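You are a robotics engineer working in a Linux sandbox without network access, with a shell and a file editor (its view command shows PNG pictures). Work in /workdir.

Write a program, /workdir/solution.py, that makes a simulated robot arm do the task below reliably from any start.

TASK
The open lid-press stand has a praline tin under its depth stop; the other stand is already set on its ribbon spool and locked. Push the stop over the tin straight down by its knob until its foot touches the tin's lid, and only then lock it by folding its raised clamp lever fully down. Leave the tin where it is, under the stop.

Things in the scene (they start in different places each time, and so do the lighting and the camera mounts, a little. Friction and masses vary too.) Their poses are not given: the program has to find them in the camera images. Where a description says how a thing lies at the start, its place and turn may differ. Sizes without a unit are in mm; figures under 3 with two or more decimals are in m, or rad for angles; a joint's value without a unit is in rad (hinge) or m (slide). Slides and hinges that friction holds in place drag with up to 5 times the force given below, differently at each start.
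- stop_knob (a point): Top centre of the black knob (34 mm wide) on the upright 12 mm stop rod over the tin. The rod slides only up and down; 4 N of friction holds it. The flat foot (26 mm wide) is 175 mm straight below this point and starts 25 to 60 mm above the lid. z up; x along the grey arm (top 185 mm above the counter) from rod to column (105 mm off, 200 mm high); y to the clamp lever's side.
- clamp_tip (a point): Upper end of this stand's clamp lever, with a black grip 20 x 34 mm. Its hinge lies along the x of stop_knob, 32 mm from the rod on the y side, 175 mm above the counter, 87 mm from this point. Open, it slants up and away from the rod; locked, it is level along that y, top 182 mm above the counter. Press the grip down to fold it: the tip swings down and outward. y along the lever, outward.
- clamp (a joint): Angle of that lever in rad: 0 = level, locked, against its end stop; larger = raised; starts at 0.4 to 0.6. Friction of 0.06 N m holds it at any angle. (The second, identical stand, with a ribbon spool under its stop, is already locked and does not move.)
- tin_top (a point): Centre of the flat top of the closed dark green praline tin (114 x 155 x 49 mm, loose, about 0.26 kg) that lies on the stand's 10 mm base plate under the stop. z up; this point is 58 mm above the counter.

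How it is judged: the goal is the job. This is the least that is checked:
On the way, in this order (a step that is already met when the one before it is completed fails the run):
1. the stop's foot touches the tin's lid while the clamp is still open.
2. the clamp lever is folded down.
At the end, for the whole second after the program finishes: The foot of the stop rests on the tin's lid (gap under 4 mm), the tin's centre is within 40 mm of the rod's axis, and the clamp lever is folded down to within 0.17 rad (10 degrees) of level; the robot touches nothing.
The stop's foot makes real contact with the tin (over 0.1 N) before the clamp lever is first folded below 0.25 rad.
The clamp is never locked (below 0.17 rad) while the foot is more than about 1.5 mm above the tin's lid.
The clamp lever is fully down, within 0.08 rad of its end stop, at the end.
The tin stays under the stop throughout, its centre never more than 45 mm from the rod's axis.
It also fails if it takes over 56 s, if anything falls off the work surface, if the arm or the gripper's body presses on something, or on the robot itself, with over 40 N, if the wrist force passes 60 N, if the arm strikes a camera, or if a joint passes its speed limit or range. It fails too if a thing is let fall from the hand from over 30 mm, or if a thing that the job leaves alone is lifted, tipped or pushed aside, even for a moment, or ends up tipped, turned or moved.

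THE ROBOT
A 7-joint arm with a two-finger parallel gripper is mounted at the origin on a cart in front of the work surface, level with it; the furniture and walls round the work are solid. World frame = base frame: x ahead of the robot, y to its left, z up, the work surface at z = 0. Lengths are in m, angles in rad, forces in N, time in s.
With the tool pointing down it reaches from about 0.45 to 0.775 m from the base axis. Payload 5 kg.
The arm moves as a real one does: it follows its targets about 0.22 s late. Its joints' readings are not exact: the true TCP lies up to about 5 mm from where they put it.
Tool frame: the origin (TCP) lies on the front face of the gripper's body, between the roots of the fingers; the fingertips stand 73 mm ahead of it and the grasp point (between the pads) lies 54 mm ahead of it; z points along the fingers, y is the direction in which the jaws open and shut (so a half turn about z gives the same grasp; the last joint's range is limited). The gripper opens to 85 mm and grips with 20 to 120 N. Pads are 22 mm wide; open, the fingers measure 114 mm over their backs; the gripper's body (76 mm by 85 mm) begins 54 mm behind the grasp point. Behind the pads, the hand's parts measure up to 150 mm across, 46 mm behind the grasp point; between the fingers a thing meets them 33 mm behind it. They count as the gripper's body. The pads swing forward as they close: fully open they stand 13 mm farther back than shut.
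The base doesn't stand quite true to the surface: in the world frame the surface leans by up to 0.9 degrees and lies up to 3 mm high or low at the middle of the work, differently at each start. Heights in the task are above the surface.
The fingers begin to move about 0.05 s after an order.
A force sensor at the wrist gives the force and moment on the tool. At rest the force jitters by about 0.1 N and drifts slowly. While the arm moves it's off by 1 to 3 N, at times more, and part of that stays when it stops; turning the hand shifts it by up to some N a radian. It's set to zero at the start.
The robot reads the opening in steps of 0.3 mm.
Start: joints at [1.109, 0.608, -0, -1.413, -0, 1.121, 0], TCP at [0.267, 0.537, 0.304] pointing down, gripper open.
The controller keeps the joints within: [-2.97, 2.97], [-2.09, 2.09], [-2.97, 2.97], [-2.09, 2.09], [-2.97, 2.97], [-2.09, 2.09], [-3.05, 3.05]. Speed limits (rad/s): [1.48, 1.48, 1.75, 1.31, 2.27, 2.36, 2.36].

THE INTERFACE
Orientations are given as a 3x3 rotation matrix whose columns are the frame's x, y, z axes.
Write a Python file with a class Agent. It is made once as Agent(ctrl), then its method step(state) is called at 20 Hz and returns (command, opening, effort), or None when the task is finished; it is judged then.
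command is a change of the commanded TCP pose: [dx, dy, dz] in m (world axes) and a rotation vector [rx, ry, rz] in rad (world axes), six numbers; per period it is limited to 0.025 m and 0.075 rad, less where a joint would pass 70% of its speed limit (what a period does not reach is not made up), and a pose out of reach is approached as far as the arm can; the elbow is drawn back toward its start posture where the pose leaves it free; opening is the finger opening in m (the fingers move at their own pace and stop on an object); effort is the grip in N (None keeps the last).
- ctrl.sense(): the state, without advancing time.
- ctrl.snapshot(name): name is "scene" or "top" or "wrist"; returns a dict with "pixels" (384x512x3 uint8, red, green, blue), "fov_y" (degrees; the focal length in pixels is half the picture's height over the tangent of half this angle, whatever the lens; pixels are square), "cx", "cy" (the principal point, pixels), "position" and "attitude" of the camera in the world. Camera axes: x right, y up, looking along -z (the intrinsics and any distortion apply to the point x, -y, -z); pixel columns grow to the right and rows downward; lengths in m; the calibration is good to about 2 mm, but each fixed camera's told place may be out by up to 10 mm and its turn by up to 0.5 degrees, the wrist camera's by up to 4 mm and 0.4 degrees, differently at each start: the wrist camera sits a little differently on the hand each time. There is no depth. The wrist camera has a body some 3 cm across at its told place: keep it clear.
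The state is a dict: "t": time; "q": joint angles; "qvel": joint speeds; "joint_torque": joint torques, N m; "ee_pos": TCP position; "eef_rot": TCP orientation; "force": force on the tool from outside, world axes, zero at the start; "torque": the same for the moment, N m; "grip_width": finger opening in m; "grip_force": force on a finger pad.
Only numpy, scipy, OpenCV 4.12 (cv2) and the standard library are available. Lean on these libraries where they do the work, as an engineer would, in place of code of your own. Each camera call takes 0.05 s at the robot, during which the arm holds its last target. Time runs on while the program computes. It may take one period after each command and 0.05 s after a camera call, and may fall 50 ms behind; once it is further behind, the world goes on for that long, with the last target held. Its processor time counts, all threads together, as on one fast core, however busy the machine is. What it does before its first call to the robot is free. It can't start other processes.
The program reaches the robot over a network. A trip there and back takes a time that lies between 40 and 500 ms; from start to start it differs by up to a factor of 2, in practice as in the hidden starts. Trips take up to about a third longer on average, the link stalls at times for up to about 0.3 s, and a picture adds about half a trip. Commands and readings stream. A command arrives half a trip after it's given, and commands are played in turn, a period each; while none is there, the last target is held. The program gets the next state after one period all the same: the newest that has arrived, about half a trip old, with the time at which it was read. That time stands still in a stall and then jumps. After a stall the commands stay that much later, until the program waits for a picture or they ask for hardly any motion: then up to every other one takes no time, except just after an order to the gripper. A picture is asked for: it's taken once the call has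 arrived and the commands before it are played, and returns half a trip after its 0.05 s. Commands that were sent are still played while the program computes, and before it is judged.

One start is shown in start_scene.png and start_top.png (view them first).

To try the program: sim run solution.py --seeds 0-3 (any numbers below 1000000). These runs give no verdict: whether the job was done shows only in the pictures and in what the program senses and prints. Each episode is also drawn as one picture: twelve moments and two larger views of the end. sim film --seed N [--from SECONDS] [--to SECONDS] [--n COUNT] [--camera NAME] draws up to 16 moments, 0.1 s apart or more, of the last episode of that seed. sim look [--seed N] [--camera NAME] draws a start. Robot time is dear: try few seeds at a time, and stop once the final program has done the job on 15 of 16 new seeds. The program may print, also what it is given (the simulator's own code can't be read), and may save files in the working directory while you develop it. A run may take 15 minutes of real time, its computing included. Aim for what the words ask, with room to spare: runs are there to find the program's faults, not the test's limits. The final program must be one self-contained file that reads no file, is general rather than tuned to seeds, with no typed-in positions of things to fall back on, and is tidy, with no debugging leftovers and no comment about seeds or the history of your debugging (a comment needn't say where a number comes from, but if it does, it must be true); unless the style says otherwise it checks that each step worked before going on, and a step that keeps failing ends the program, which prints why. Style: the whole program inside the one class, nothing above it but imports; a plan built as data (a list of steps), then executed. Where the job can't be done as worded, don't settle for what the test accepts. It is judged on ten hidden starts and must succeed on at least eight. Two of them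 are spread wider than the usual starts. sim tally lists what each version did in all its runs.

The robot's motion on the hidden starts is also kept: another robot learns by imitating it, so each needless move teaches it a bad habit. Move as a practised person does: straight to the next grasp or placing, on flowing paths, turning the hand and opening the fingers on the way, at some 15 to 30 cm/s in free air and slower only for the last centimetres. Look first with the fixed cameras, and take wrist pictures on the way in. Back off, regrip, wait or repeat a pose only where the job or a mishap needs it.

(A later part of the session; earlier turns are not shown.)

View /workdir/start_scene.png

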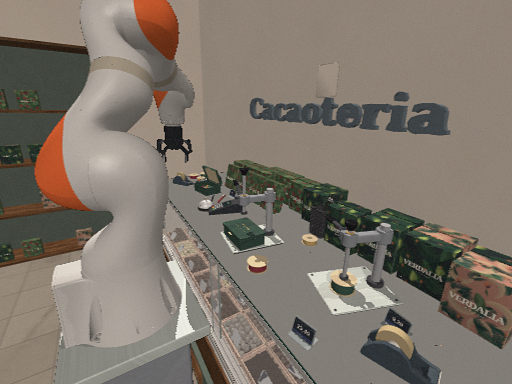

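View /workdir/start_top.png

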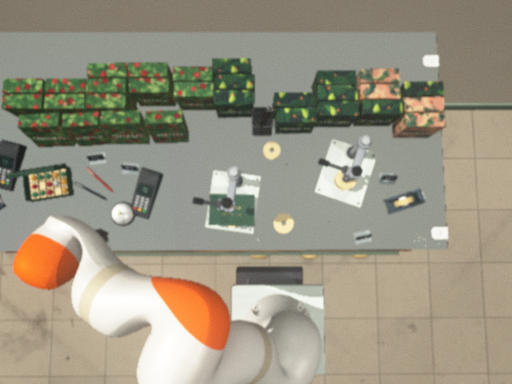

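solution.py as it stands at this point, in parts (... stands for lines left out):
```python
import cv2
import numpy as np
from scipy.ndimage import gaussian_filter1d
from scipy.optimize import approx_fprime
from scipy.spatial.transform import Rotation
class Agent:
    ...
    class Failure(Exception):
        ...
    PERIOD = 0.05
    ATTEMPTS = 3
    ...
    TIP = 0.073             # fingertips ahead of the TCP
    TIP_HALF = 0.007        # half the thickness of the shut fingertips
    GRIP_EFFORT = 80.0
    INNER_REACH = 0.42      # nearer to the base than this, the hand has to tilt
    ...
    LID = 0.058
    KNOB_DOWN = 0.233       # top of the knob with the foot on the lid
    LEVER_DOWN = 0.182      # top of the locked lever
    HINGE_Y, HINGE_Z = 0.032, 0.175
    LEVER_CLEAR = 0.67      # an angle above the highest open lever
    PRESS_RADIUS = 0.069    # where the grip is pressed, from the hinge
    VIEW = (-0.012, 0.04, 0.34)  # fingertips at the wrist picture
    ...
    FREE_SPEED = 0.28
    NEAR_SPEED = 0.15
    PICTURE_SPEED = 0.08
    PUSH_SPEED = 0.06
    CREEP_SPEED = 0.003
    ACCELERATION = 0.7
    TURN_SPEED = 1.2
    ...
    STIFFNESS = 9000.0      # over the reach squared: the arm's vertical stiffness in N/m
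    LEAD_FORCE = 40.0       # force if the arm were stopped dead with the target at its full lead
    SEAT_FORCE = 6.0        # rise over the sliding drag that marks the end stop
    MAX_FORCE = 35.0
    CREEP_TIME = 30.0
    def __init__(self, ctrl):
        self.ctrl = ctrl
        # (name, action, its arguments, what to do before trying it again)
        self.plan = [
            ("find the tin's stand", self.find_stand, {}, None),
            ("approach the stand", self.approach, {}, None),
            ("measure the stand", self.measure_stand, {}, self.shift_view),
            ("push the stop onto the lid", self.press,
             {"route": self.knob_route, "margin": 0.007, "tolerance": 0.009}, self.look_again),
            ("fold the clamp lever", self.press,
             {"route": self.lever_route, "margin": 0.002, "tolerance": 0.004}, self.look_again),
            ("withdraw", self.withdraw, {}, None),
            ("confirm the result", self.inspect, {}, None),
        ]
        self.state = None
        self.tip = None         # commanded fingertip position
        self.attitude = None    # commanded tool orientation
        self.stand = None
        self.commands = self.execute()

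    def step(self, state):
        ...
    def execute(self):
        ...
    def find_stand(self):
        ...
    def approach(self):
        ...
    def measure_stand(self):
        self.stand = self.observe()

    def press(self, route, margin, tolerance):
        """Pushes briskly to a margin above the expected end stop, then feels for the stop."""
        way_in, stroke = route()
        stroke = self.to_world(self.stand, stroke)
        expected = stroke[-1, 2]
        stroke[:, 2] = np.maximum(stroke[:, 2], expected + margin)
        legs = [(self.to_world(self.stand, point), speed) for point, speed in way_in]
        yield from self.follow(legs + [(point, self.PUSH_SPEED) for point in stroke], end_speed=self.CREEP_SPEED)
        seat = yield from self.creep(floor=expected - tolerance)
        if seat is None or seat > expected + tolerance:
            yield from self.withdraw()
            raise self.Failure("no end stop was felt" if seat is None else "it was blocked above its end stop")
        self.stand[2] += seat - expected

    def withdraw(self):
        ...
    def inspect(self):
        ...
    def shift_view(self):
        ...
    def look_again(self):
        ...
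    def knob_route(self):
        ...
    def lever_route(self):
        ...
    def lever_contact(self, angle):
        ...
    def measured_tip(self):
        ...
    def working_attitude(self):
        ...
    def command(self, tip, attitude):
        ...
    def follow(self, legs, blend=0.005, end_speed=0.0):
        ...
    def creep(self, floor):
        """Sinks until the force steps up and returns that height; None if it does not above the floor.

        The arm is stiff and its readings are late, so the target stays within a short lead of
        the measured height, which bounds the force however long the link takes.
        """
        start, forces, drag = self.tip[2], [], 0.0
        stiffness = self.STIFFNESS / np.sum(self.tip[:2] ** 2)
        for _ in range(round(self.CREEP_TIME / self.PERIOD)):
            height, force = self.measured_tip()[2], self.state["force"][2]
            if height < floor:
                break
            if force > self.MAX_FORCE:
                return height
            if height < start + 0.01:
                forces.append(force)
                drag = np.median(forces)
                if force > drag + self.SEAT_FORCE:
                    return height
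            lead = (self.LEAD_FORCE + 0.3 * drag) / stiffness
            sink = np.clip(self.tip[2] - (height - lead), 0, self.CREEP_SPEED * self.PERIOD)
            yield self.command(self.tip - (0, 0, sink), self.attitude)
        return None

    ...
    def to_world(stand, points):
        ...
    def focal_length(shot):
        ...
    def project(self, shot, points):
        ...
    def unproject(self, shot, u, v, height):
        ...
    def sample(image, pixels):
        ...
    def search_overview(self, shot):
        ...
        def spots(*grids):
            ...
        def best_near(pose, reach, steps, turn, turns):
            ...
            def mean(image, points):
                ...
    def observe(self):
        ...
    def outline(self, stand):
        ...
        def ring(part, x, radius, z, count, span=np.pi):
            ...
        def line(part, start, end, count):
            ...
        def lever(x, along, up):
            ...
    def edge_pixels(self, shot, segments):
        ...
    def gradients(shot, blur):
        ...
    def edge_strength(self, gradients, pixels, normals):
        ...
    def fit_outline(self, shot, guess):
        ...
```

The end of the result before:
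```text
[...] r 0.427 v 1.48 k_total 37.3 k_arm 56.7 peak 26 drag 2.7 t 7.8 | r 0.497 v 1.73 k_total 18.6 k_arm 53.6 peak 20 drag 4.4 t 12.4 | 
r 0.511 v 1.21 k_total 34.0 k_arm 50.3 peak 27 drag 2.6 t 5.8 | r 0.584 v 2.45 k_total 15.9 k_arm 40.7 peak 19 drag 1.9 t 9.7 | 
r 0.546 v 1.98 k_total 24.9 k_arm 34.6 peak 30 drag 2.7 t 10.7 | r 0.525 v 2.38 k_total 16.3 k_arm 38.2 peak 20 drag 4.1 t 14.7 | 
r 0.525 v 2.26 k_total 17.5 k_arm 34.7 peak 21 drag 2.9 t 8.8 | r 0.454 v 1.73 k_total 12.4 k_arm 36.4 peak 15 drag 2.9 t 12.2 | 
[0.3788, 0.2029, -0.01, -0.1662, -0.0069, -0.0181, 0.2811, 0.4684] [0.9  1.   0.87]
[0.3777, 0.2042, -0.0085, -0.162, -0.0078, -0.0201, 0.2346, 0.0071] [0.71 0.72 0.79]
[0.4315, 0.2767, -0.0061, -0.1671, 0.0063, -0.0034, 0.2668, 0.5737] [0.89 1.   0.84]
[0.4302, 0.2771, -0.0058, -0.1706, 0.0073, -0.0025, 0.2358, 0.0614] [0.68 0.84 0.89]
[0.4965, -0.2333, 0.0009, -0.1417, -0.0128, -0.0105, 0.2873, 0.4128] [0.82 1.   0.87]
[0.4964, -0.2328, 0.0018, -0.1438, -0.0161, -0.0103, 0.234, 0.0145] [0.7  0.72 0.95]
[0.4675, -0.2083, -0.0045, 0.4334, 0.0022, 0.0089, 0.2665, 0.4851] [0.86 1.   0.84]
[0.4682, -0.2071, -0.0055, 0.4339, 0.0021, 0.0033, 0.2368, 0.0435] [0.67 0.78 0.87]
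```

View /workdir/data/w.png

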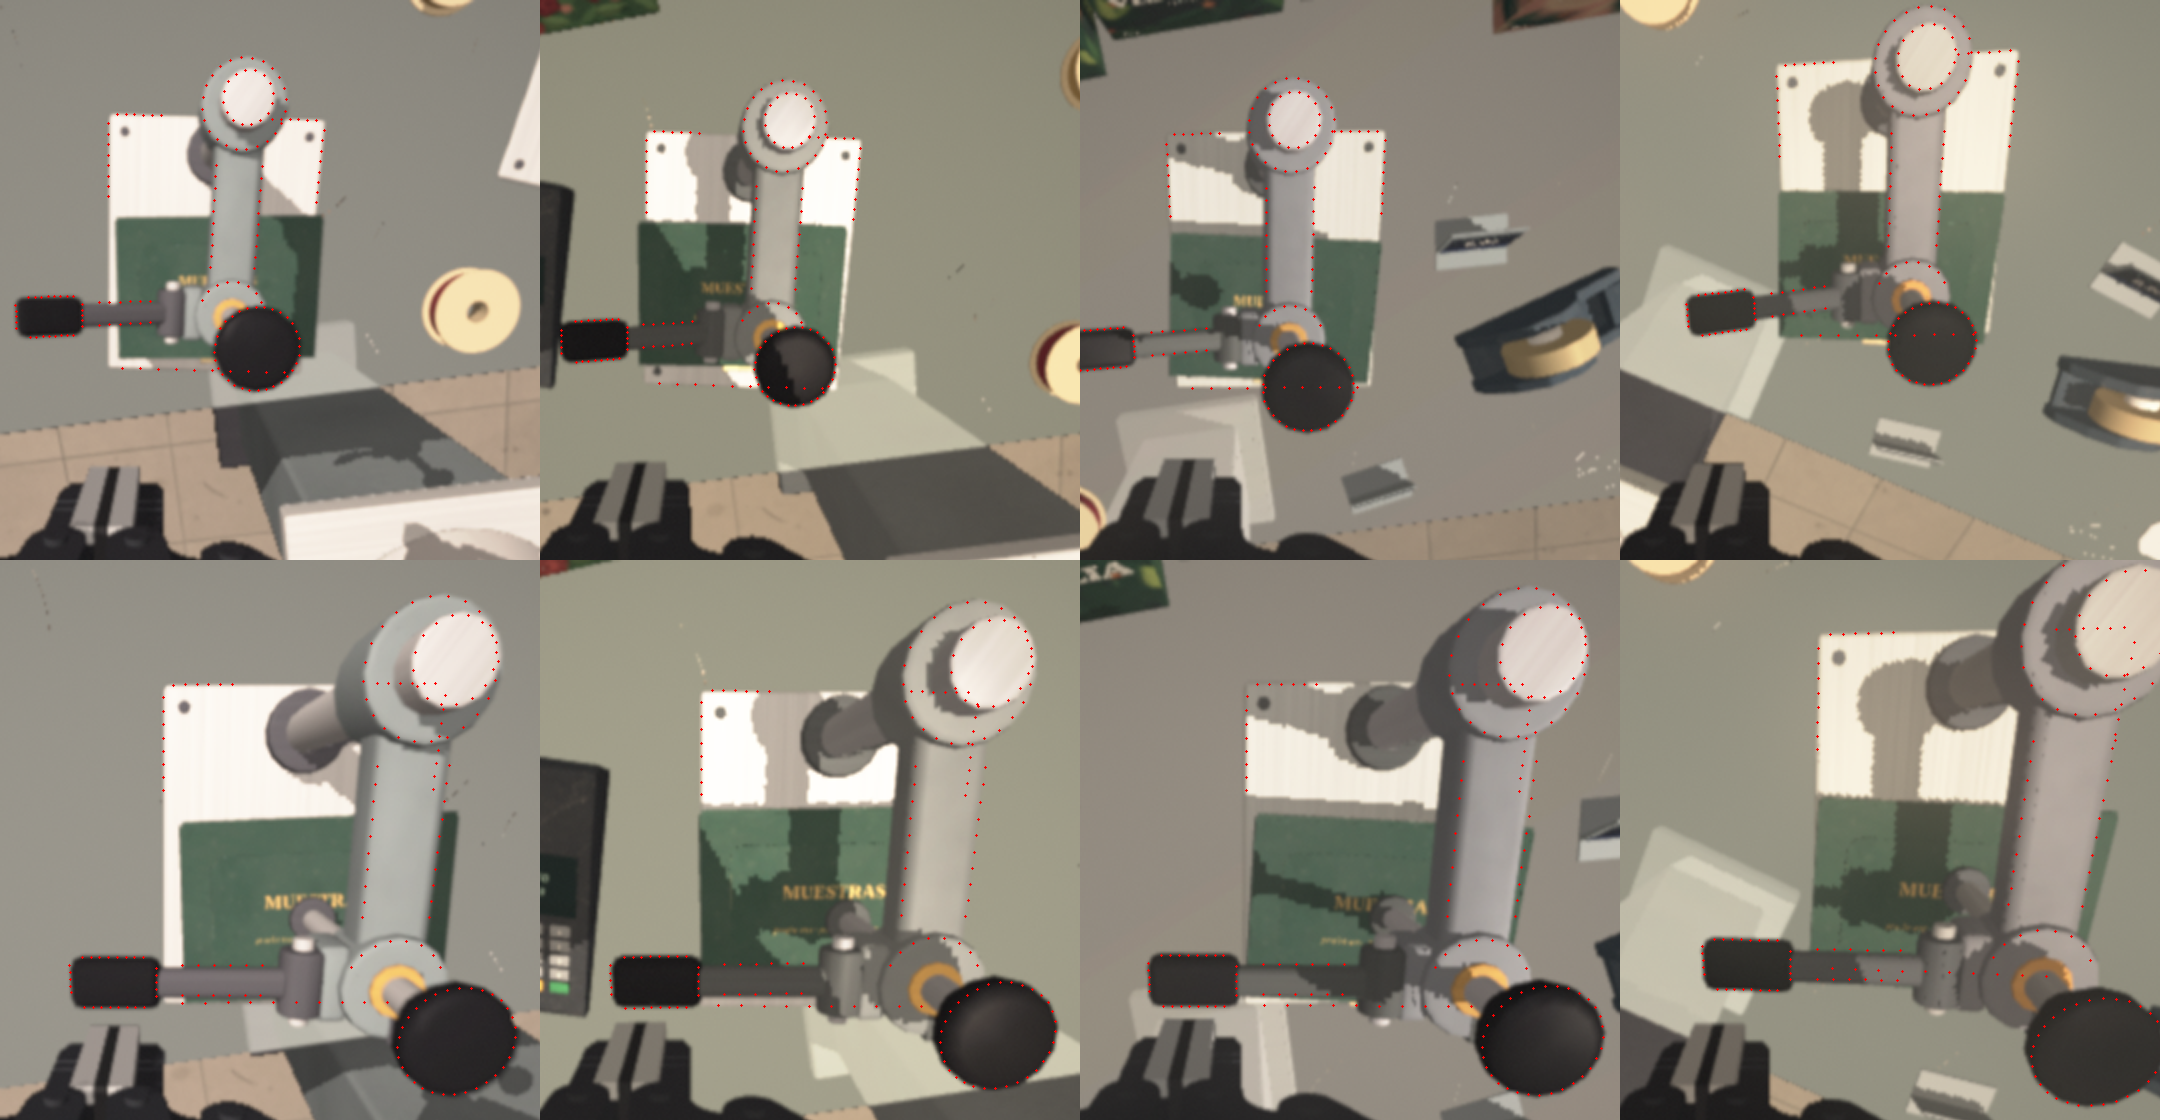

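```bash
cd /workdir; python3 - <<'E'
s=open('solution.py').read()
s=s.replace('"margin": 0.007, "tolerance": 0.009','"margin": 0.0085, "tolerance": 0.01')
s=s.replace("        self.stand = None\n","        self.stand = None\n        self.height_bias = 0.0  # how much higher the stand was felt than it was seen\n")
s=s.replace("        self.stand = self.observe()\n","        self.stand = self.observe()\n        self.stand[2] += self.height_bias\n")
s=s.replace("        self.stand[2] += seat - expected\n","        self.stand[2] += seat - expected\n        self.height_bias += seat - expected\n")
s=s.replace('''"""Sinks until the force steps up and returns that height; None if it does not above the floor.''','''"""Sinks until the force steps up and returns that height, or None on passing the floor.''')
open('solution.py','w').write(s)
E
cat solution.py; sim run solution.py --seeds 100-103
```

```text
import cv2
import numpy as np
from scipy.ndimage import gaussian_filter1d
from scipy.optimize import approx_fprime
from scipy.spatial.transform import Rotation


class Agent:
    """Pushes a lid-press stand's stop down onto the tin, then folds its clamp lever.

    Both are pressed from above with the shut fingertips. The stand's frame has its origin on
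    the counter under the rod, x towards the column and y along the lever. A stand pose is
    (x, y, z, yaw, lean about x, lean about y, knob height, lever angle).
    """

    class Failure(Exception):
        """A step that did not work."""

    PERIOD = 0.05
    ATTEMPTS = 3

    # Robot
    TIP = 0.073             # fingertips ahead of the TCP
    TIP_HALF = 0.007        # half the thickness of the shut fingertips
    GRIP_EFFORT = 80.0
    INNER_REACH = 0.42      # nearer to the base than this, the hand has to tilt

    # Stand
    LID = 0.058
    KNOB_DOWN = 0.233       # top of the knob with the foot on the lid
    LEVER_DOWN = 0.182      # top of the locked lever
    HINGE_Y, HINGE_Z = 0.032, 0.175
    LEVER_CLEAR = 0.67      # an angle above the highest open lever
    PRESS_RADIUS = 0.069    # where the grip is pressed, from the hinge
    VIEW = (-0.012, 0.04, 0.34)  # fingertips at the wrist picture

    # Motion
    FREE_SPEED = 0.28
    NEAR_SPEED = 0.15
    PICTURE_SPEED = 0.08
    PUSH_SPEED = 0.06
    CREEP_SPEED = 0.003
    ACCELERATION = 0.7
    TURN_SPEED = 1.2

    # Feeling for an end stop
    STIFFNESS = 9000.0      # over the reach squared: the arm's vertical stiffness in N/m
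    LEAD_FORCE = 40.0       # force if the arm were stopped dead with the target at its full lead
    SEAT_FORCE = 6.0        # rise over the sliding drag that marks the end stop
    MAX_FORCE = 35.0
    CREEP_TIME = 30.0

    def __init__(self, ctrl):
        self.ctrl = ctrl
        # (name, action, its arguments, what to do before trying it again)
        self.plan = [
            ("find the tin's stand", self.find_stand, {}, None),
            ("approach the stand", self.approach, {}, None),
            ("measure the stand", self.measure_stand, {}, self.shift_view),
            ("push the stop onto the lid", self.press,
             {"route": self.knob_route, "margin": 0.0085, "tolerance": 0.01}, self.look_again),
            ("fold the clamp lever", self.press,
             {"route": self.lever_route, "margin": 0.002, "tolerance": 0.004}, self.look_again),
            ("withdraw", self.withdraw, {}, None),
            ("confirm the result", self.inspect, {}, None),
        ]
        self.state = None
        self.tip = None         # commanded fingertip position
        self.attitude = None    # commanded tool orientation
        self.stand = None
        self.height_bias = 0.0  # how much higher the stand was felt than it was seen
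        self.commands = self.execute()

    def step(self, state):
        self.state = state
        return next(self.commands, None)

    def execute(self):
        """Runs the plan. A step that moves the arm yields its commands; the others return None."""
        self.tip = self.measured_tip()
        self.attitude = Rotation.from_matrix(self.state["eef_rot"])
        for name, action, arguments, recover in self.plan:
            for attempt in range(self.ATTEMPTS):
                try:
                    if attempt and recover:
                        yield from recover()
                    yield from action(**arguments) or ()
                    break
                except self.Failure as failure:
                    print(f"Could not {name}: {failure}.")
            else:
                print(f"Stopped after {self.ATTEMPTS} attempts to {name}.")
                return
        print("Done: the stop is on the lid and the clamp is locked.")

    # Steps

    def find_stand(self):
        self.stand, score = self.search_overview(self.ctrl.snapshot("top"))
        if score < 0.3:
            raise self.Failure("the top camera shows no green tin on a stand")

    def approach(self):
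        """Rises above the stands early on the way, and eases in so that the picture is sharp."""
        goal = self.to_world(self.stand, self.VIEW)
        via = self.tip + 0.3 * (goal - self.tip)
        via[2] = goal[2]
        near = goal + 0.025 * (via - goal) / max(np.linalg.norm(via - goal), 0.05)
        yield from self.follow([(via, self.FREE_SPEED), (near, self.FREE_SPEED), (goal, self.PICTURE_SPEED)],
                               blend=0.04)

    def measure_stand(self):
        self.stand = self.observe()
        self.stand[2] += self.height_bias

    def press(self, route, margin, tolerance):
        """Pushes briskly to a margin above the expected end stop, then feels for the stop."""
        way_in, stroke = route()
        stroke = self.to_world(self.stand, stroke)
        expected = stroke[-1, 2]
        stroke[:, 2] = np.maximum(stroke[:, 2], expected + margin)
        legs = [(self.to_world(self.stand, point), speed) for point, speed in way_in]
        yield from self.follow(legs + [(point, self.PUSH_SPEED) for point in stroke], end_speed=self.CREEP_SPEED)
        seat = yield from self.creep(floor=expected - tolerance)
        if seat is None or seat > expected + tolerance:
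            yield from self.withdraw()
            raise self.Failure("no end stop was felt" if seat is None else "it was blocked above its end stop")
        self.stand[2] += seat - expected
        self.height_bias += seat - expected

    def withdraw(self):
        yield from self.follow([(self.tip + (0, 0, 0.07), self.FREE_SPEED)])

    def inspect(self):
        knob, angle = self.observe()[6:]
        if knob > self.KNOB_DOWN + 0.01 or angle > 0.12:
            raise self.Failure(f"the knob shows at {1000 * knob:.0f} mm and the lever at {angle:.2f} rad")

    # Recoveries

    def shift_view(self):
        yield from self.follow([(self.tip + (-0.02, -0.02, 0.02), self.NEAR_SPEED)])

    def look_again(self):
        yield from self.approach()
        self.measure_stand()

    # Routes in the stand's frame: (point, speed) legs through the air, then the stroke's points

    def knob_route(self):
        top = self.stand[6]
        way_in = [((0, 0, top + 0.03), self.FREE_SPEED), ((0, 0, top + 0.01), self.NEAR_SPEED)]
        return way_in, [(0, 0, self.KNOB_DOWN)]

    def lever_route(self):
        arc = [self.lever_contact(angle) for angle in np.linspace(self.LEVER_CLEAR, 0, 6)]
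        over = max(self.KNOB_DOWN, arc[0][2]) + 0.02
        way_in = [((0, 0, over), self.NEAR_SPEED), ((0, arc[0][1], over), self.FREE_SPEED),
                  (arc[0], self.NEAR_SPEED)]
        return way_in, arc[1:]

    def lever_contact(self, angle):
        """Fingertip position that holds the lever at this angle."""
        half = self.LEVER_DOWN - self.HINGE_Z
        c, s = np.cos(angle), np.sin(angle)
        return (0, self.HINGE_Y + self.PRESS_RADIUS * c - half * s,
                self.HINGE_Z + self.PRESS_RADIUS * s + half * c + self.TIP_HALF * np.tan(angle))

    # Motion

    def measured_tip(self):
        return np.asarray(self.state["ee_pos"]) + self.TIP * np.asarray(self.state["eef_rot"])[:, 2]

    def working_attitude(self):
        """Pointing down with the jaws along the lever, tilted inward if the lever is near the base."""
        grip = self.to_world(self.stand, self.lever_contact(0))
        reach = np.hypot(grip[0], grip[1])
        tilt = np.clip((self.INNER_REACH - reach) / 0.3, 0, 0.25)
        tangent = np.array([-grip[1], grip[0], 0]) / reach
        return Rotation.from_rotvec(tilt * tangent) * Rotation.from_euler("ZX", (self.stand[3], np.pi))

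    def command(self, tip, attitude):
        swing = attitude.apply((0, 0, self.TIP)) - self.attitude.apply((0, 0, self.TIP))
        change = np.r_[tip - self.tip - swing, (attitude * self.attitude.inv()).as_rotvec()]
        self.tip, self.attitude = tip, attitude
        return change, 0.0, self.GRIP_EFFORT

    def follow(self, legs, blend=0.005, end_speed=0.0):
        """Runs through (point, speed) legs with rounded corners, turning the hand on the way."""
        corners = np.array([self.tip] + [point for point, _ in legs])
        marks = np.r_[0, np.cumsum(np.linalg.norm(np.diff(corners, axis=0), axis=1))]
        if marks[-1] < 0.001:
            return
        s = np.linspace(0, marks[-1], int(marks[-1] / 0.001) + 3)
        path = np.column_stack([np.interp(s, marks, axis) for axis in corners.T])
        pad = int(4 * blend / s[1]) + 1
        padded = np.pad(path, ((pad, pad), (0, 0)), mode="reflect", reflect_type="odd")
        path = gaussian_filter1d(padded, blend / s[1], axis=0)[pad:-pad]

        limit = np.array([speed for _, speed in legs])[np.searchsorted(marks[1:-1], s)]
        limit[0], limit[-1] = 0.0, end_speed
        speed = np.sqrt((limit ** 2 + 2 * self.ACCELERATION * np.abs(s[:, None] - s)).min(axis=1))
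        times = np.r_[0, np.cumsum(2 * s[1] / (speed[1:] + speed[:-1]))]

        start = self.attitude
        turn = (self.working_attitude() * start.inv()).as_rotvec()
        turn_time = 1.5 * np.linalg.norm(turn) / self.TURN_SPEED
        duration = max(times[-1], turn_time)
        count = int(np.ceil(duration / self.PERIOD))
        for u in np.arange(1, count + 1) / count:
            tip = np.array([np.interp(u * times[-1], times, axis) for axis in path.T])
            w = min(u * duration / max(turn_time, 0.5 * duration), 1.0)
            yield self.command(tip, Rotation.from_rotvec(turn * w * w * (3 - 2 * w)) * start)

    def creep(self, floor):
        """Sinks until the force steps up and returns that height, or None on passing the floor.

        The arm is stiff and its readings are late, so the target stays within a short lead of
        the measured height, which bounds the force however long the link takes.
        """
        start, forces, drag = self.tip[2], [], 0.0
        stiffness = self.STIFFNESS / np.sum(self.tip[:2] ** 2)
        for _ in range(round(self.CREEP_TIME / self.PERIOD)):
            height, force = self.measured_tip()[2], self.state["force"][2]
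            if height < floor:
                break
            if force > self.MAX_FORCE:
                return height
            if height < start + 0.01:
                forces.append(force)
                drag = np.median(forces)
                if force > drag + self.SEAT_FORCE:
                    return height
            lead = (self.LEAD_FORCE + 0.3 * drag) / stiffness
            sink = np.clip(self.tip[2] - (height - lead), 0, self.CREEP_SPEED * self.PERIOD)
            yield self.command(self.tip - (0, 0, sink), self.attitude)
        return None

    # Geometry

    @staticmethod
    def to_world(stand, points):
        lean = Rotation.from_euler("ZXY", stand[3:6])
        return lean.apply(np.asarray(points, float)) + stand[:3]

    @staticmethod
    def focal_length(shot):
        return shot["pixels"].shape[0] / 2 / np.tan(np.radians(shot["fov_y"]) / 2)

    def project(self, shot, points):
        local = (points - shot["position"]) @ np.asarray(shot["attitude"])
        scale = self.focal_length(shot) / -local[..., 2:]
        return local[..., :2] * (1, -1) * scale + (shot["cx"], shot["cy"])

    def unproject(self, shot, u, v, height):
        rays = np.stack([u - shot["cx"], shot["cy"] - v, np.full(u.shape, -self.focal_length(shot))], -1)
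        rays = rays @ np.asarray(shot["attitude"]).T
        return shot["position"] + rays * (height - shot["position"][2]) / rays[..., 2:]

    @staticmethod
    def sample(image, pixels):
        return cv2.remap(image, pixels.astype(np.float32), None, cv2.INTER_LINEAR)

    # Top camera

    def search_overview(self, shot):
        """Rough pose of the stand that has a green lid on its white plate, and the match's score."""
        rgb = cv2.GaussianBlur(shot["pixels"].astype(np.float32), (0, 0), 0.8)
        r, g, b = cv2.split(rgb)
        green = np.clip(((2 * g - r - b) / (r + g + b + 10) - 0.075) / 0.06, 0, 1) * (g > r)
        light = (r + g + b) / 765
        pale = cv2.min(cv2.min(r, g), b)
        white = np.clip((pale / np.median(pale[::4, ::4]) - 1.3) / 0.3, 0, 1)

        def spots(*grids):
            """Points in the stand's frame from grids (xs, ys, z) in mm."""
            return np.array([(x, y, z) for xs, ys, z in grids for x in xs for y in ys]) / 1000

        across = (-70, -35, 0, 35, 70)
        lid = spots(((-42, -25), (-60, -30, 0, 30, 60), 58), ((0, 42), (-60, -40), 58), ((42,), (40, 60), 58))
        plate = spots(((-67,), across, 10), ((90, 123), (-76, -55, 55, 76), 10))
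        counter = spots(((-84,), across, 0), ((140,), (-76, -55, 55, 76), 0), ((-60, 80, 120), (-97, 97), 0))
        arm = spots(((40, 60, 80), (0,), 185), ((99, 111), (-6, 6), 200))
        black = spots(((0,), (0,), 275), ((0,), (85,), 210), ((0,), (98,), 217))

        def best_near(pose, reach, steps, turn, turns):
            shifts = np.linspace(-reach, reach, steps)
            poses = pose + np.stack(np.meshgrid(shifts, shifts, np.linspace(-turn, turn, turns)), -1).reshape(-1, 3)
            x, y, yaw = poses.T[..., None]
            c, s = np.cos(yaw), np.sin(yaw)

            def mean(image, points):
                px, py, pz = points.T
                world = np.stack([x + c * px - s * py, y + s * px + c * py, 0 * x + pz], -1)
                return self.sample(image, self.project(shot, world)).mean(axis=1)

            tin = mean(green, lid) - 2 * mean(green, plate) - mean(green, counter)
            frame = mean(light, plate) - mean(light, counter) + 0.7 * (mean(light, arm) - mean(light, black))
            score = np.sqrt(tin.clip(0)) * (0.2 + frame)
            return poses[score.argmax()], score.max()

        # Candidates: tin-sized green patches within reach that stand apart from other green.
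        likely = (cv2.blur(green, (35, 35)) - 1.5 * cv2.blur(green, (75, 75))) * (0.15 + cv2.blur(white, (61, 61)))
        rows, columns = np.indices(green.shape)[:, ::2, ::2]
        places = self.unproject(shot, columns, rows, self.LID)[..., :2]
        reach = np.linalg.norm(places, axis=-1)
        likely = np.where((reach > 0.3) & (reach < 0.8), likely[::2, ::2], -1).ravel()
        places = places.reshape(-1, 2)
        matches = []
        for _ in range(3):
            place = places[likely.argmax()]
            likely[np.abs(places - place).max(axis=1) < 0.1] = -1
            pose = np.r_[place, 0.0]
            for search in ((0.048, 9, np.pi, 37), (0.014, 7, 0.2, 9), (0.004, 5, 0.04, 5)):
                pose, score = best_near(pose, *search)
            matches.append((score, pose))
        score, (x, y, yaw) = max(matches, key=lambda match: match[0])
        return np.array([x, y, 0.0, yaw, 0.0, 0.0, 0.275, 0.5]), score

    # Wrist camera

    def observe(self):
        """The stand's pose from a wrist picture, set upright about the knob's lowest place."""
        stand, support = self.fit_outline(self.ctrl.snapshot("wrist"), self.stand)
        for part, share in support.items():
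            if share < 0.45:
                raise self.Failure(f"the wrist camera does not show the stand's {part} clearly")
        pivot = (0, 0, self.KNOB_DOWN)
        stand[:3] = self.to_world(stand, pivot) - pivot
        stand[4:6] = 0.0
        return stand

    def outline(self, stand):
        """Short segments (count, 2 ends, xyz) along the stand's edges, and the part of each."""
        edges = []  # (part, polyline in mm)

        def ring(part, x, radius, z, count, span=np.pi):
            t = np.linspace(-span, span, count + 1)
            edges.append((part, np.column_stack([x + radius * np.cos(t), radius * np.sin(t), 0 * t + z])))

        def line(part, start, end, count):
            edges.append((part, np.linspace(start, end, count + 1)))

        c, s = np.cos(stand[7]), np.sin(stand[7])

        def lever(x, along, up):
            return x, 1000 * self.HINGE_Y + along * c - up * s, 1000 * self.HINGE_Z + along * s + up * c

        ring("frame", 105, 21, 185, 24)
        ring("frame", 105, 12, 200, 16)
        ring("frame", 0, 18, 185, 8, span=1.3)
        line("frame", (-75, -80, 10), (-75, 80, 10), 10)
        ring("knob", 0, 16.7, 1000 * stand[6] - 3, 32)
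        line("lever", lever(-7, 55, 4), lever(7, 55, 4), 5)
        line("lever", lever(-7, 88, 0), lever(7, 88, 0), 5)
        for side in (-1, 1):
            line("frame", (22, 12 * side, 180), (80, 12 * side, 180), 10)
            line("frame", (65, 85 * side, 10), (127, 85 * side, 10), 8)
            line("frame", (130, 40 * side, 10), (130, 82 * side, 10), 6)
            line("lever", lever(10 * side, 58, 4), lever(10 * side, 84, 4), 8)
            line("lever", lever(6 * side, 12, 2), lever(6 * side, 48, 2), 6)
        ends = np.concatenate([np.stack([p[:-1], p[1:]], axis=1) for _, p in edges]) / 1000
        parts = np.concatenate([[part] * (len(p) - 1) for part, p in edges])
        return self.to_world(stand, ends.reshape(-1, 3)).reshape(-1, 2, 3), parts

    def edge_pixels(self, shot, segments):
        """Midpoints and normals of the segments in the picture."""
        ends = self.project(shot, segments)
        along = ends[..., 1, :] - ends[..., 0, :]
        along /= np.linalg.norm(along, axis=-1, keepdims=True)
        return ends.mean(axis=-2), along[..., ::-1] * (-1, 1)

    @staticmethod
    def gradients(shot, blur):
        image = cv2.GaussianBlur(np.log(shot["pixels"].astype(np.float32) + 20), (0, 0), blur)
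        return cv2.Sobel(image, -1, 1, 0) / 8, cv2.Sobel(image, -1, 0, 1) / 8

    def edge_strength(self, gradients, pixels, normals):
        """0 to 1: how clearly the picture has an edge with these normals at these pixels."""
        gx, gy = (self.sample(image, pixels) for image in gradients)
        nx, ny = normals[..., :1].astype(np.float32), normals[..., 1:].astype(np.float32)
        edge = np.linalg.norm(gx * nx + gy * ny, axis=-1) - np.linalg.norm(gx * ny - gy * nx, axis=-1)
        edge = edge.clip(0)
        return edge / (edge + 0.05)

    def fit_outline(self, shot, guess):
        """The stand's pose that best fits the picture, and the share of each part's edges found."""
        # Search for the frame's place and turn.
        gradients = self.gradients(shot, 1.5)
        steps = np.linspace(-0.042, 0.042, 29)
        shifts = np.stack(np.meshgrid(steps, steps, [0.0]), -1).reshape(-1, 3)
        trials = []
        for turn in np.linspace(-0.2, 0.2, 11):
            stand = guess.copy()
            stand[3] += turn
            segments, parts = self.outline(stand)
            segments = segments[parts == "frame"]
            pixels = self.project(shot, segments.mean(axis=1) + shifts[:, None])
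            score = self.edge_strength(gradients, pixels, self.edge_pixels(shot, segments)[1]).mean(axis=1)
            stand[:3] += shifts[score.argmax()]
            trials.append((score.max(), stand))
        stand = max(trials, key=lambda trial: trial[0])[1]

        # Search for the knob's height and the lever's angle.
        for part, index, values in (("knob", 6, np.arange(0.225, 0.305, 0.003)),
                                    ("lever", 7, np.arange(-0.1, 0.8, 0.05))):
            options = np.tile(stand, (len(values), 1))
            options[:, index] = values
            segments = np.array([self.outline(option)[0][parts == part] for option in options])
            stand = options[self.edge_strength(gradients, *self.edge_pixels(shot, segments)).mean(axis=1).argmax()]

        # Refine everything against the nearest edges by reweighted least squares, with little lean.
        gradients = self.gradients(shot, 0.8)
        upright = np.eye(8)[4:6] / 0.01
        for reach in (6, 4, 3, 2):
            pixels, normals = self.edge_pixels(shot, self.outline(stand)[0])
            offsets = np.arange(-reach, reach + 0.1, 0.25)
            strength = self.edge_strength(gradients, pixels[:, None] + normals[:, None] * offsets[:, None],
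                                          normals[:, None])
            peak = offsets[(strength * (1 - 0.15 * (offsets / reach) ** 2)).argmax(axis=1)]
            found = (strength.max(axis=1) > 0.25) & (np.abs(peak) < reach)
            slopes = approx_fprime(
                stand, lambda pose: (self.edge_pixels(shot, self.outline(pose)[0])[0] * normals).sum(axis=1), 1e-6)
            change = np.zeros(8)
            for scale in np.geomspace(reach, reach / 4, 6):
                weights = found / np.hypot(1, (slopes @ change - peak) / scale)
                change = np.linalg.lstsq(np.vstack([slopes * weights[:, None], upright]),
                                         np.r_[peak * weights, -upright @ stand], rcond=None)[0]
            stand = stand + change
        close = found & (np.abs(slopes @ change - peak) < 1.0)
        return stand, {part: close[parts == part].mean() for part in ("frame", "knob", "lever")}
seed 100: ran (14.41 s, 0.21 s of it while the program computed)
  peaks (forces smoothed over 0.04 s; joint_speed as a share of its limit): {'wrist_N': 30.08, 'joint_speed': 0.44}
  printed:
    Done: the stop is on the lid and the clamp is locked.
seed 101: ran (17.67 s, 0.2 s of it while the program computed)
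  peaks (forces smoothed over 0.04 s; joint_speed as a share of its limit): {'wrist_N': 30.3, 'joint_speed': 0.4}
  printed:
    Done: the stop is on the lid and the clamp is locked.
seed 102: ran (11.98 s, 0.2 s of it while the program computed)
  peaks (forces smoothed over 0.04 s; joint_speed as a share of its limit): {'wrist_N': 29.43, 'joint_speed': 0.31}
  printed:
    Done: the stop is on the lid and the clamp is locked.
seed 103: ran (18.24 s, 0.21 s of it while the program computed)
  peaks (forces smoothed over 0.04 s; joint_speed as a share of its limit): {'wrist_N': 31.68, 'joint_speed': 0.41}
  printed:
    Done: the stop is on the lid and the clamp is locked.
seed 100 drawn, picture: /workdir/pics/film_61_100.png
seed 101 drawn, picture: /workdir/pics/film_61_101.png
seed 102 drawn, picture: /workdir/pics/film_61_102.png
seed 103 drawn, picture: /workdir/pics/film_61_103.png
4 run
```

```bash
cd /workdir; sim run solution.py --seeds 104-109 | grep -v -e drawn -e printed; sim run solution.py --seeds 110-115 | grep -v -e drawn -e printed; sim tally | tail -20
python3 - <<'E'
import cv2,glob,numpy as np
ims=[]
for s in range(100,116):
    im=cv2.imread(glob.glob(f'pics/film_*_{s}.png')[0])
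    a=im[675:1030,230:600]; b=cv2.resize(im[450+60:450+200,900+80:900+240],(200,175)); c=cv2.resize(im[60:200,80:240],(200,180))
    t=np.hstack([a,np.vstack([c,b])]).copy();cv2.putText(t,str(s),(5,20),0,.7,(0,255,255),2);ims.append(t)
cv2.imwrite('data/end.png',(255*(np.vstack([np.hstack(ims[i:i+4]) for i in range(0,16,4)])/255)**.7).astype(np.uint8))
E
```

View /workdir/data/end.png

```text
seed 104: ran (14.17 s, 0.17 s of it while the program computed)
  peaks (forces smoothed over 0.04 s; joint_speed as a share of its limit): {'wrist_N': 25.22, 'joint_speed': 0.45}
    Done: the stop is on the lid and the clamp is locked.
seed 105: ran (16.22 s, 0.22 s of it while the program computed)
  peaks (forces smoothed over 0.04 s; joint_speed as a share of its limit): {'wrist_N': 31.76, 'joint_speed': 0.31}
    Done: the stop is on the lid and the clamp is locked.
seed 106: ran (16.61 s, 0.2 s of it while the program computed)
  peaks (forces smoothed over 0.04 s; joint_speed as a share of its limit): {'wrist_N': 29.54, 'joint_speed': 0.38}
    Done: the stop is on the lid and the clamp is locked.
seed 107: ran (15.13 s, 0.2 s of it while the program computed)
  peaks (forces smoothed over 0.04 s; joint_speed as a share of its limit): {'wrist_N': 28.73, 'joint_speed': 0.31}
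    Done: the stop is on the lid and the clamp is locked.
seed 108: ran (13.77 s, 0.38 s of it while the program computed)
  peaks (forces smoothed over 0.04 s; joint_speed as a share of its limit): {'wrist_N': 26.26, 'joint_speed': 0.3}
    Could not confirm the result: the wrist camera does not show the stand's knob clearly.
    Could not confirm the result: the wrist camera does not show the stand's knob clearly.
    Could not confirm the result: the wrist camera does not show the stand's knob clearly.
    Stopped after 3 attempts to confirm the result.
seed 109: ran (18.73 s, 0.2 s of it while the program computed)
  peaks (forces smoothed over 0.04 s; joint_speed as a share of its limit): {'wrist_N': 29.44, 'joint_speed': 0.4}
    Done: the stop is on the lid and the clamp is locked.
6 run
seed 110: ran (16.8 s, 0.21 s of it while the program computed)
  peaks (forces smoothed over 0.04 s; joint_speed as a share of its limit): {'wrist_N': 27.75, 'joint_speed': 0.38}
    Done: the stop is on the lid and the clamp is locked.
seed 111: ran (16.15 s, 0.2 s of it while the program computed)
  peaks (forces smoothed over 0.04 s; joint_speed as a share of its limit): {'wrist_N': 32.05, 'joint_speed': 0.31}
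    Done: the stop is on the lid and the clamp is locked.
seed 112: ran (17.57 s, 0.19 s of it while the program computed)
  peaks (forces smoothed over 0.04 s; joint_speed as a share of its limit): {'wrist_N': 24.69, 'joint_speed': 0.32}
    Done: the stop is on the lid and the clamp is locked.
seed 113: ran (14.83 s, 0.22 s of it while the program computed)
  peaks (forces smoothed over 0.04 s; joint_speed as a share of its limit): {'wrist_N': 28.95, 'joint_speed': 0.31}
    Done: the stop is on the lid and the clamp is locked.
seed 114: ran (15.07 s, 0.18 s of it while the program computed)
  peaks (forces smoothed over 0.04 s; joint_speed as a share of its limit): {'wrist_N': 26.47, 'joint_speed': 0.36}
    Done: the stop is on the lid and the clamp is locked.
seed 115: ran (13.85 s, 0.21 s of it while the program computed)
  peaks (forces smoothed over 0.04 s; joint_speed as a share of its limit): {'wrist_N': 31.49, 'joint_speed': 0.38}
    Done: the stop is on the lid and the clamp is locked.
6 run
version 1, dev/cap.py: 16 runs, on seeds 0-15; peak wrist force 0 N, highest fall 0 mm, largest shift of a thing to be left alone 0 mm
version 2, dev/probe.py: 2 runs, on seeds 0-1; peak wrist force 2 N, highest fall 0 mm, largest shift of a thing to be left alone 0 mm
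version 3, dev/logged.py: 2 runs, on seeds 0-1; peak wrist force 60 N, highest fall 0 mm, largest shift of a thing to be left alone 0 mm
version 4, dev/logged.py: 1 runs, on seeds 0; peak wrist force 60 N, highest fall 0 mm, largest shift of a thing to be left alone 0 mm
version 5, dev/logged.py: 4 runs, on seeds 0-3; peak wrist force 33 N, highest fall 0 mm, largest shift of a thing to be left alone 0 mm
version 6, dev/cap.py: 24 runs, on seeds 16-39; peak wrist force 0 N, highest fall 0 mm, largest shift of a thing to be left alone 0 mm
version 7, dev/logged.py: 4 runs, on seeds 6,11,13,21; peak wrist force 31 N, highest fall 0 mm, largest shift of a thing to be left alone 0 mm
version 8, dev/logged.py: 3 runs, on seeds 10-11,20; peak wrist force 30 N, highest fall 0 mm, largest shift of a thing to be left alone 0 mm
version 9, dev/tilt.py: 1 runs, on seeds 1; peak wrist force 21 N, highest fall 0 mm, largest shift of a thing to be left alone 0 mm
version 10, solution.py as it stands: 16 runs, on seeds 100-115; peak wrist force 32 N, highest fall 0 mm, largest shift of a thing to be left alone 0 mm
```

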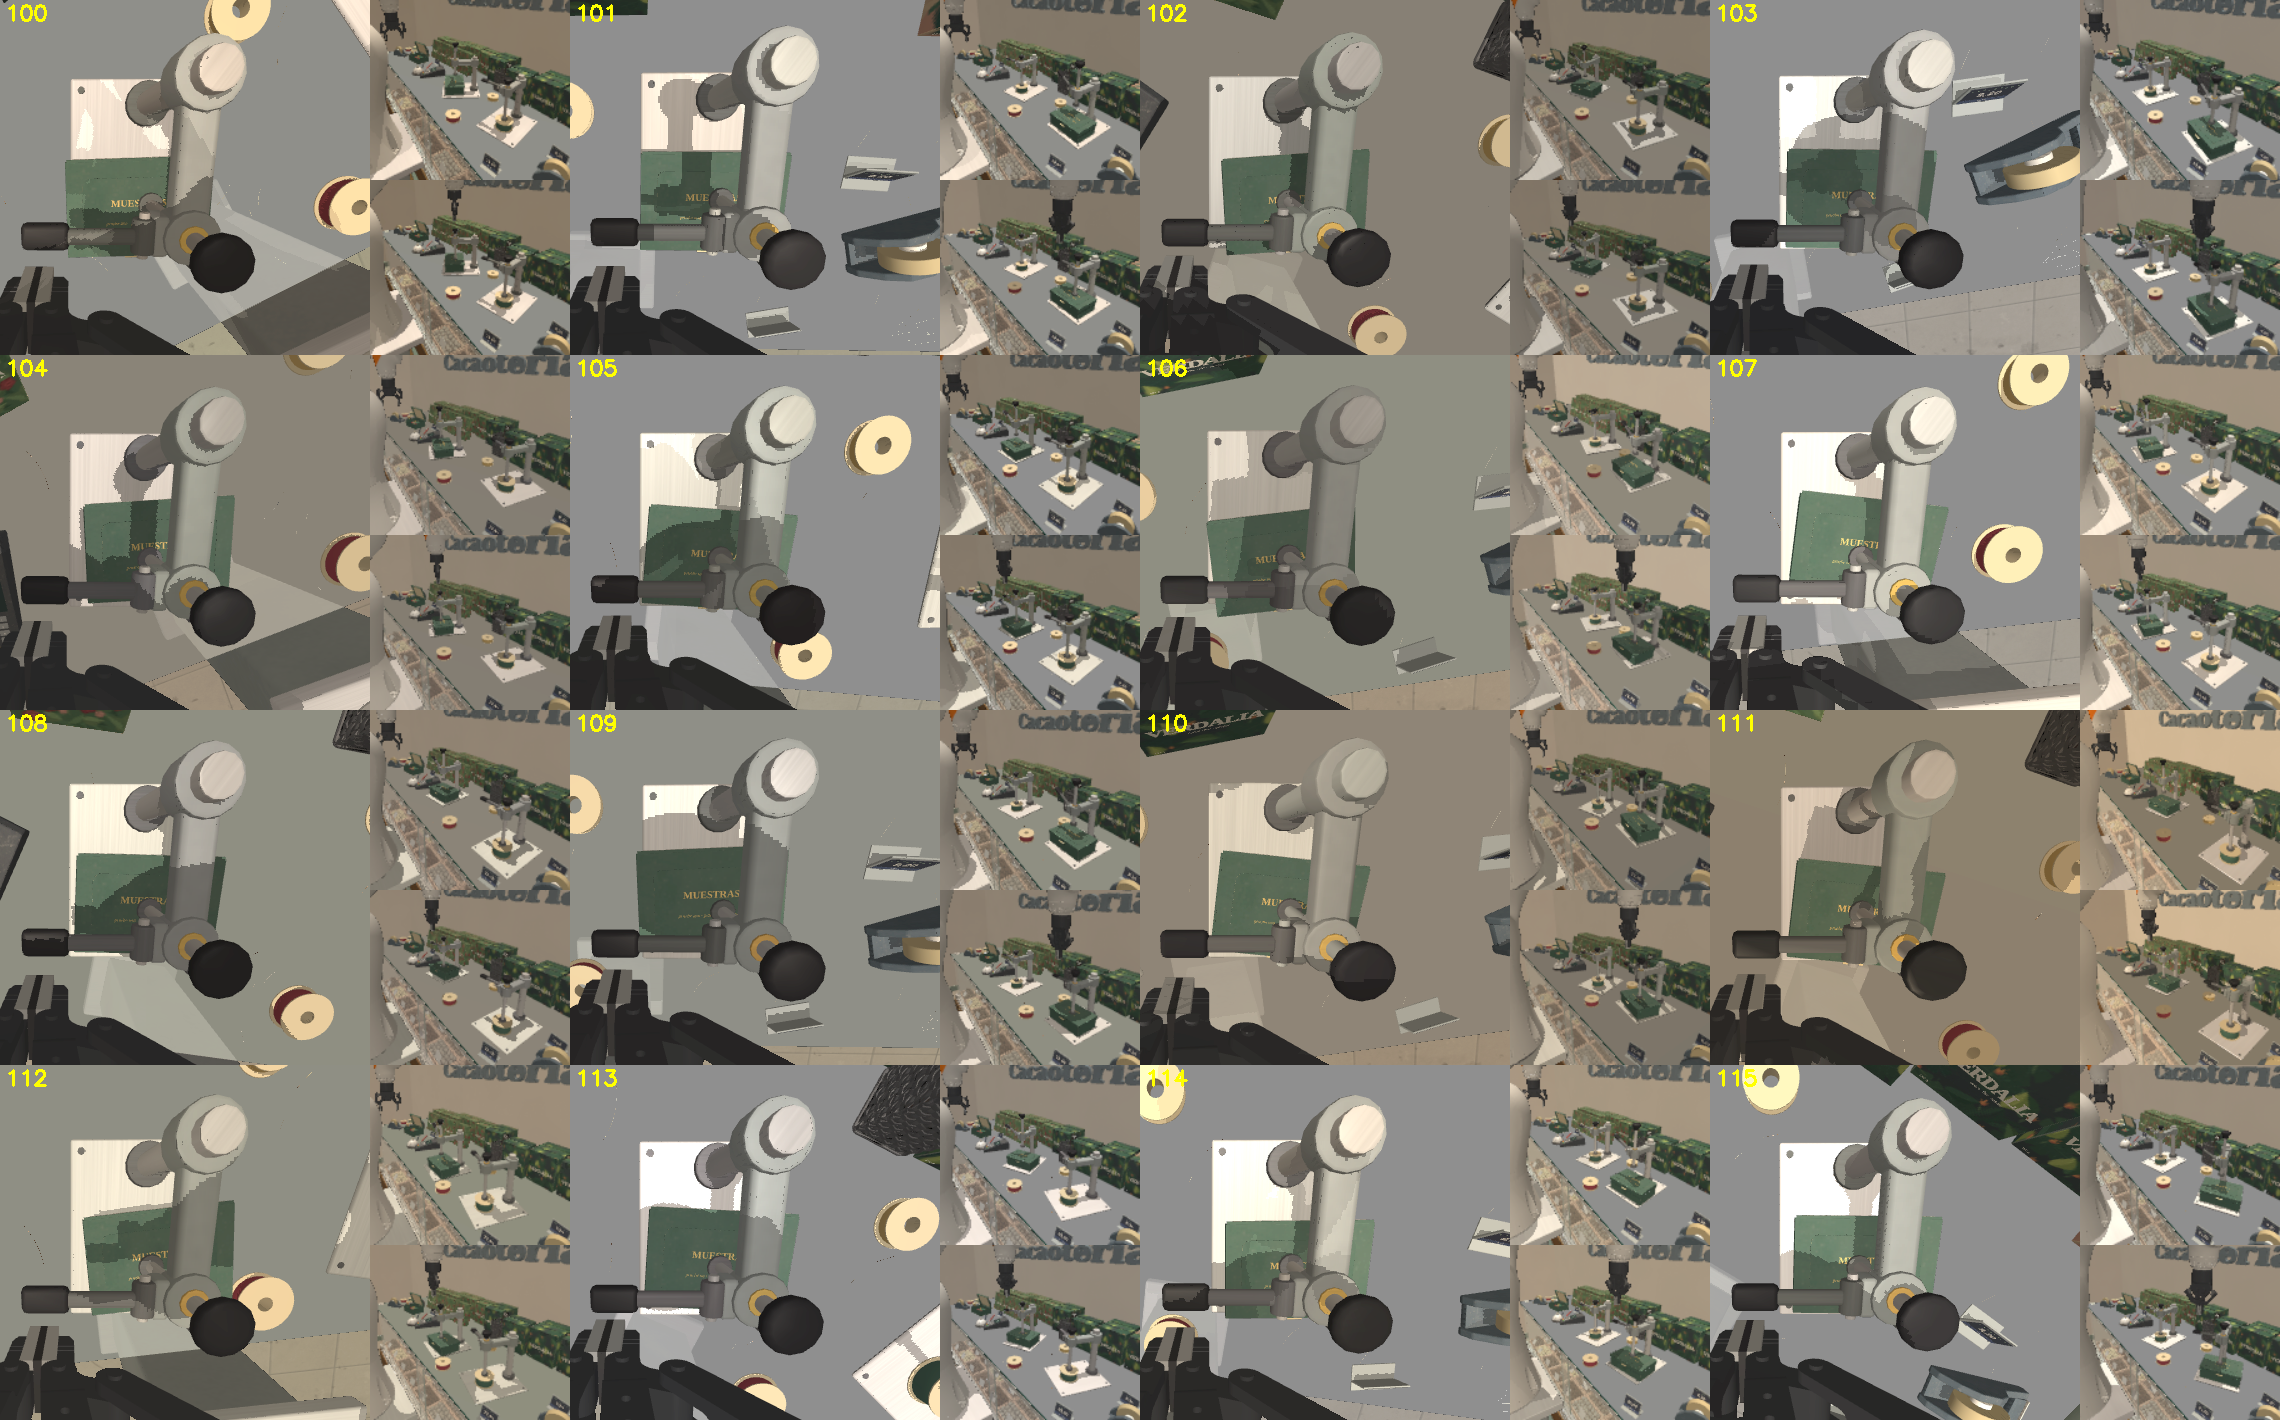

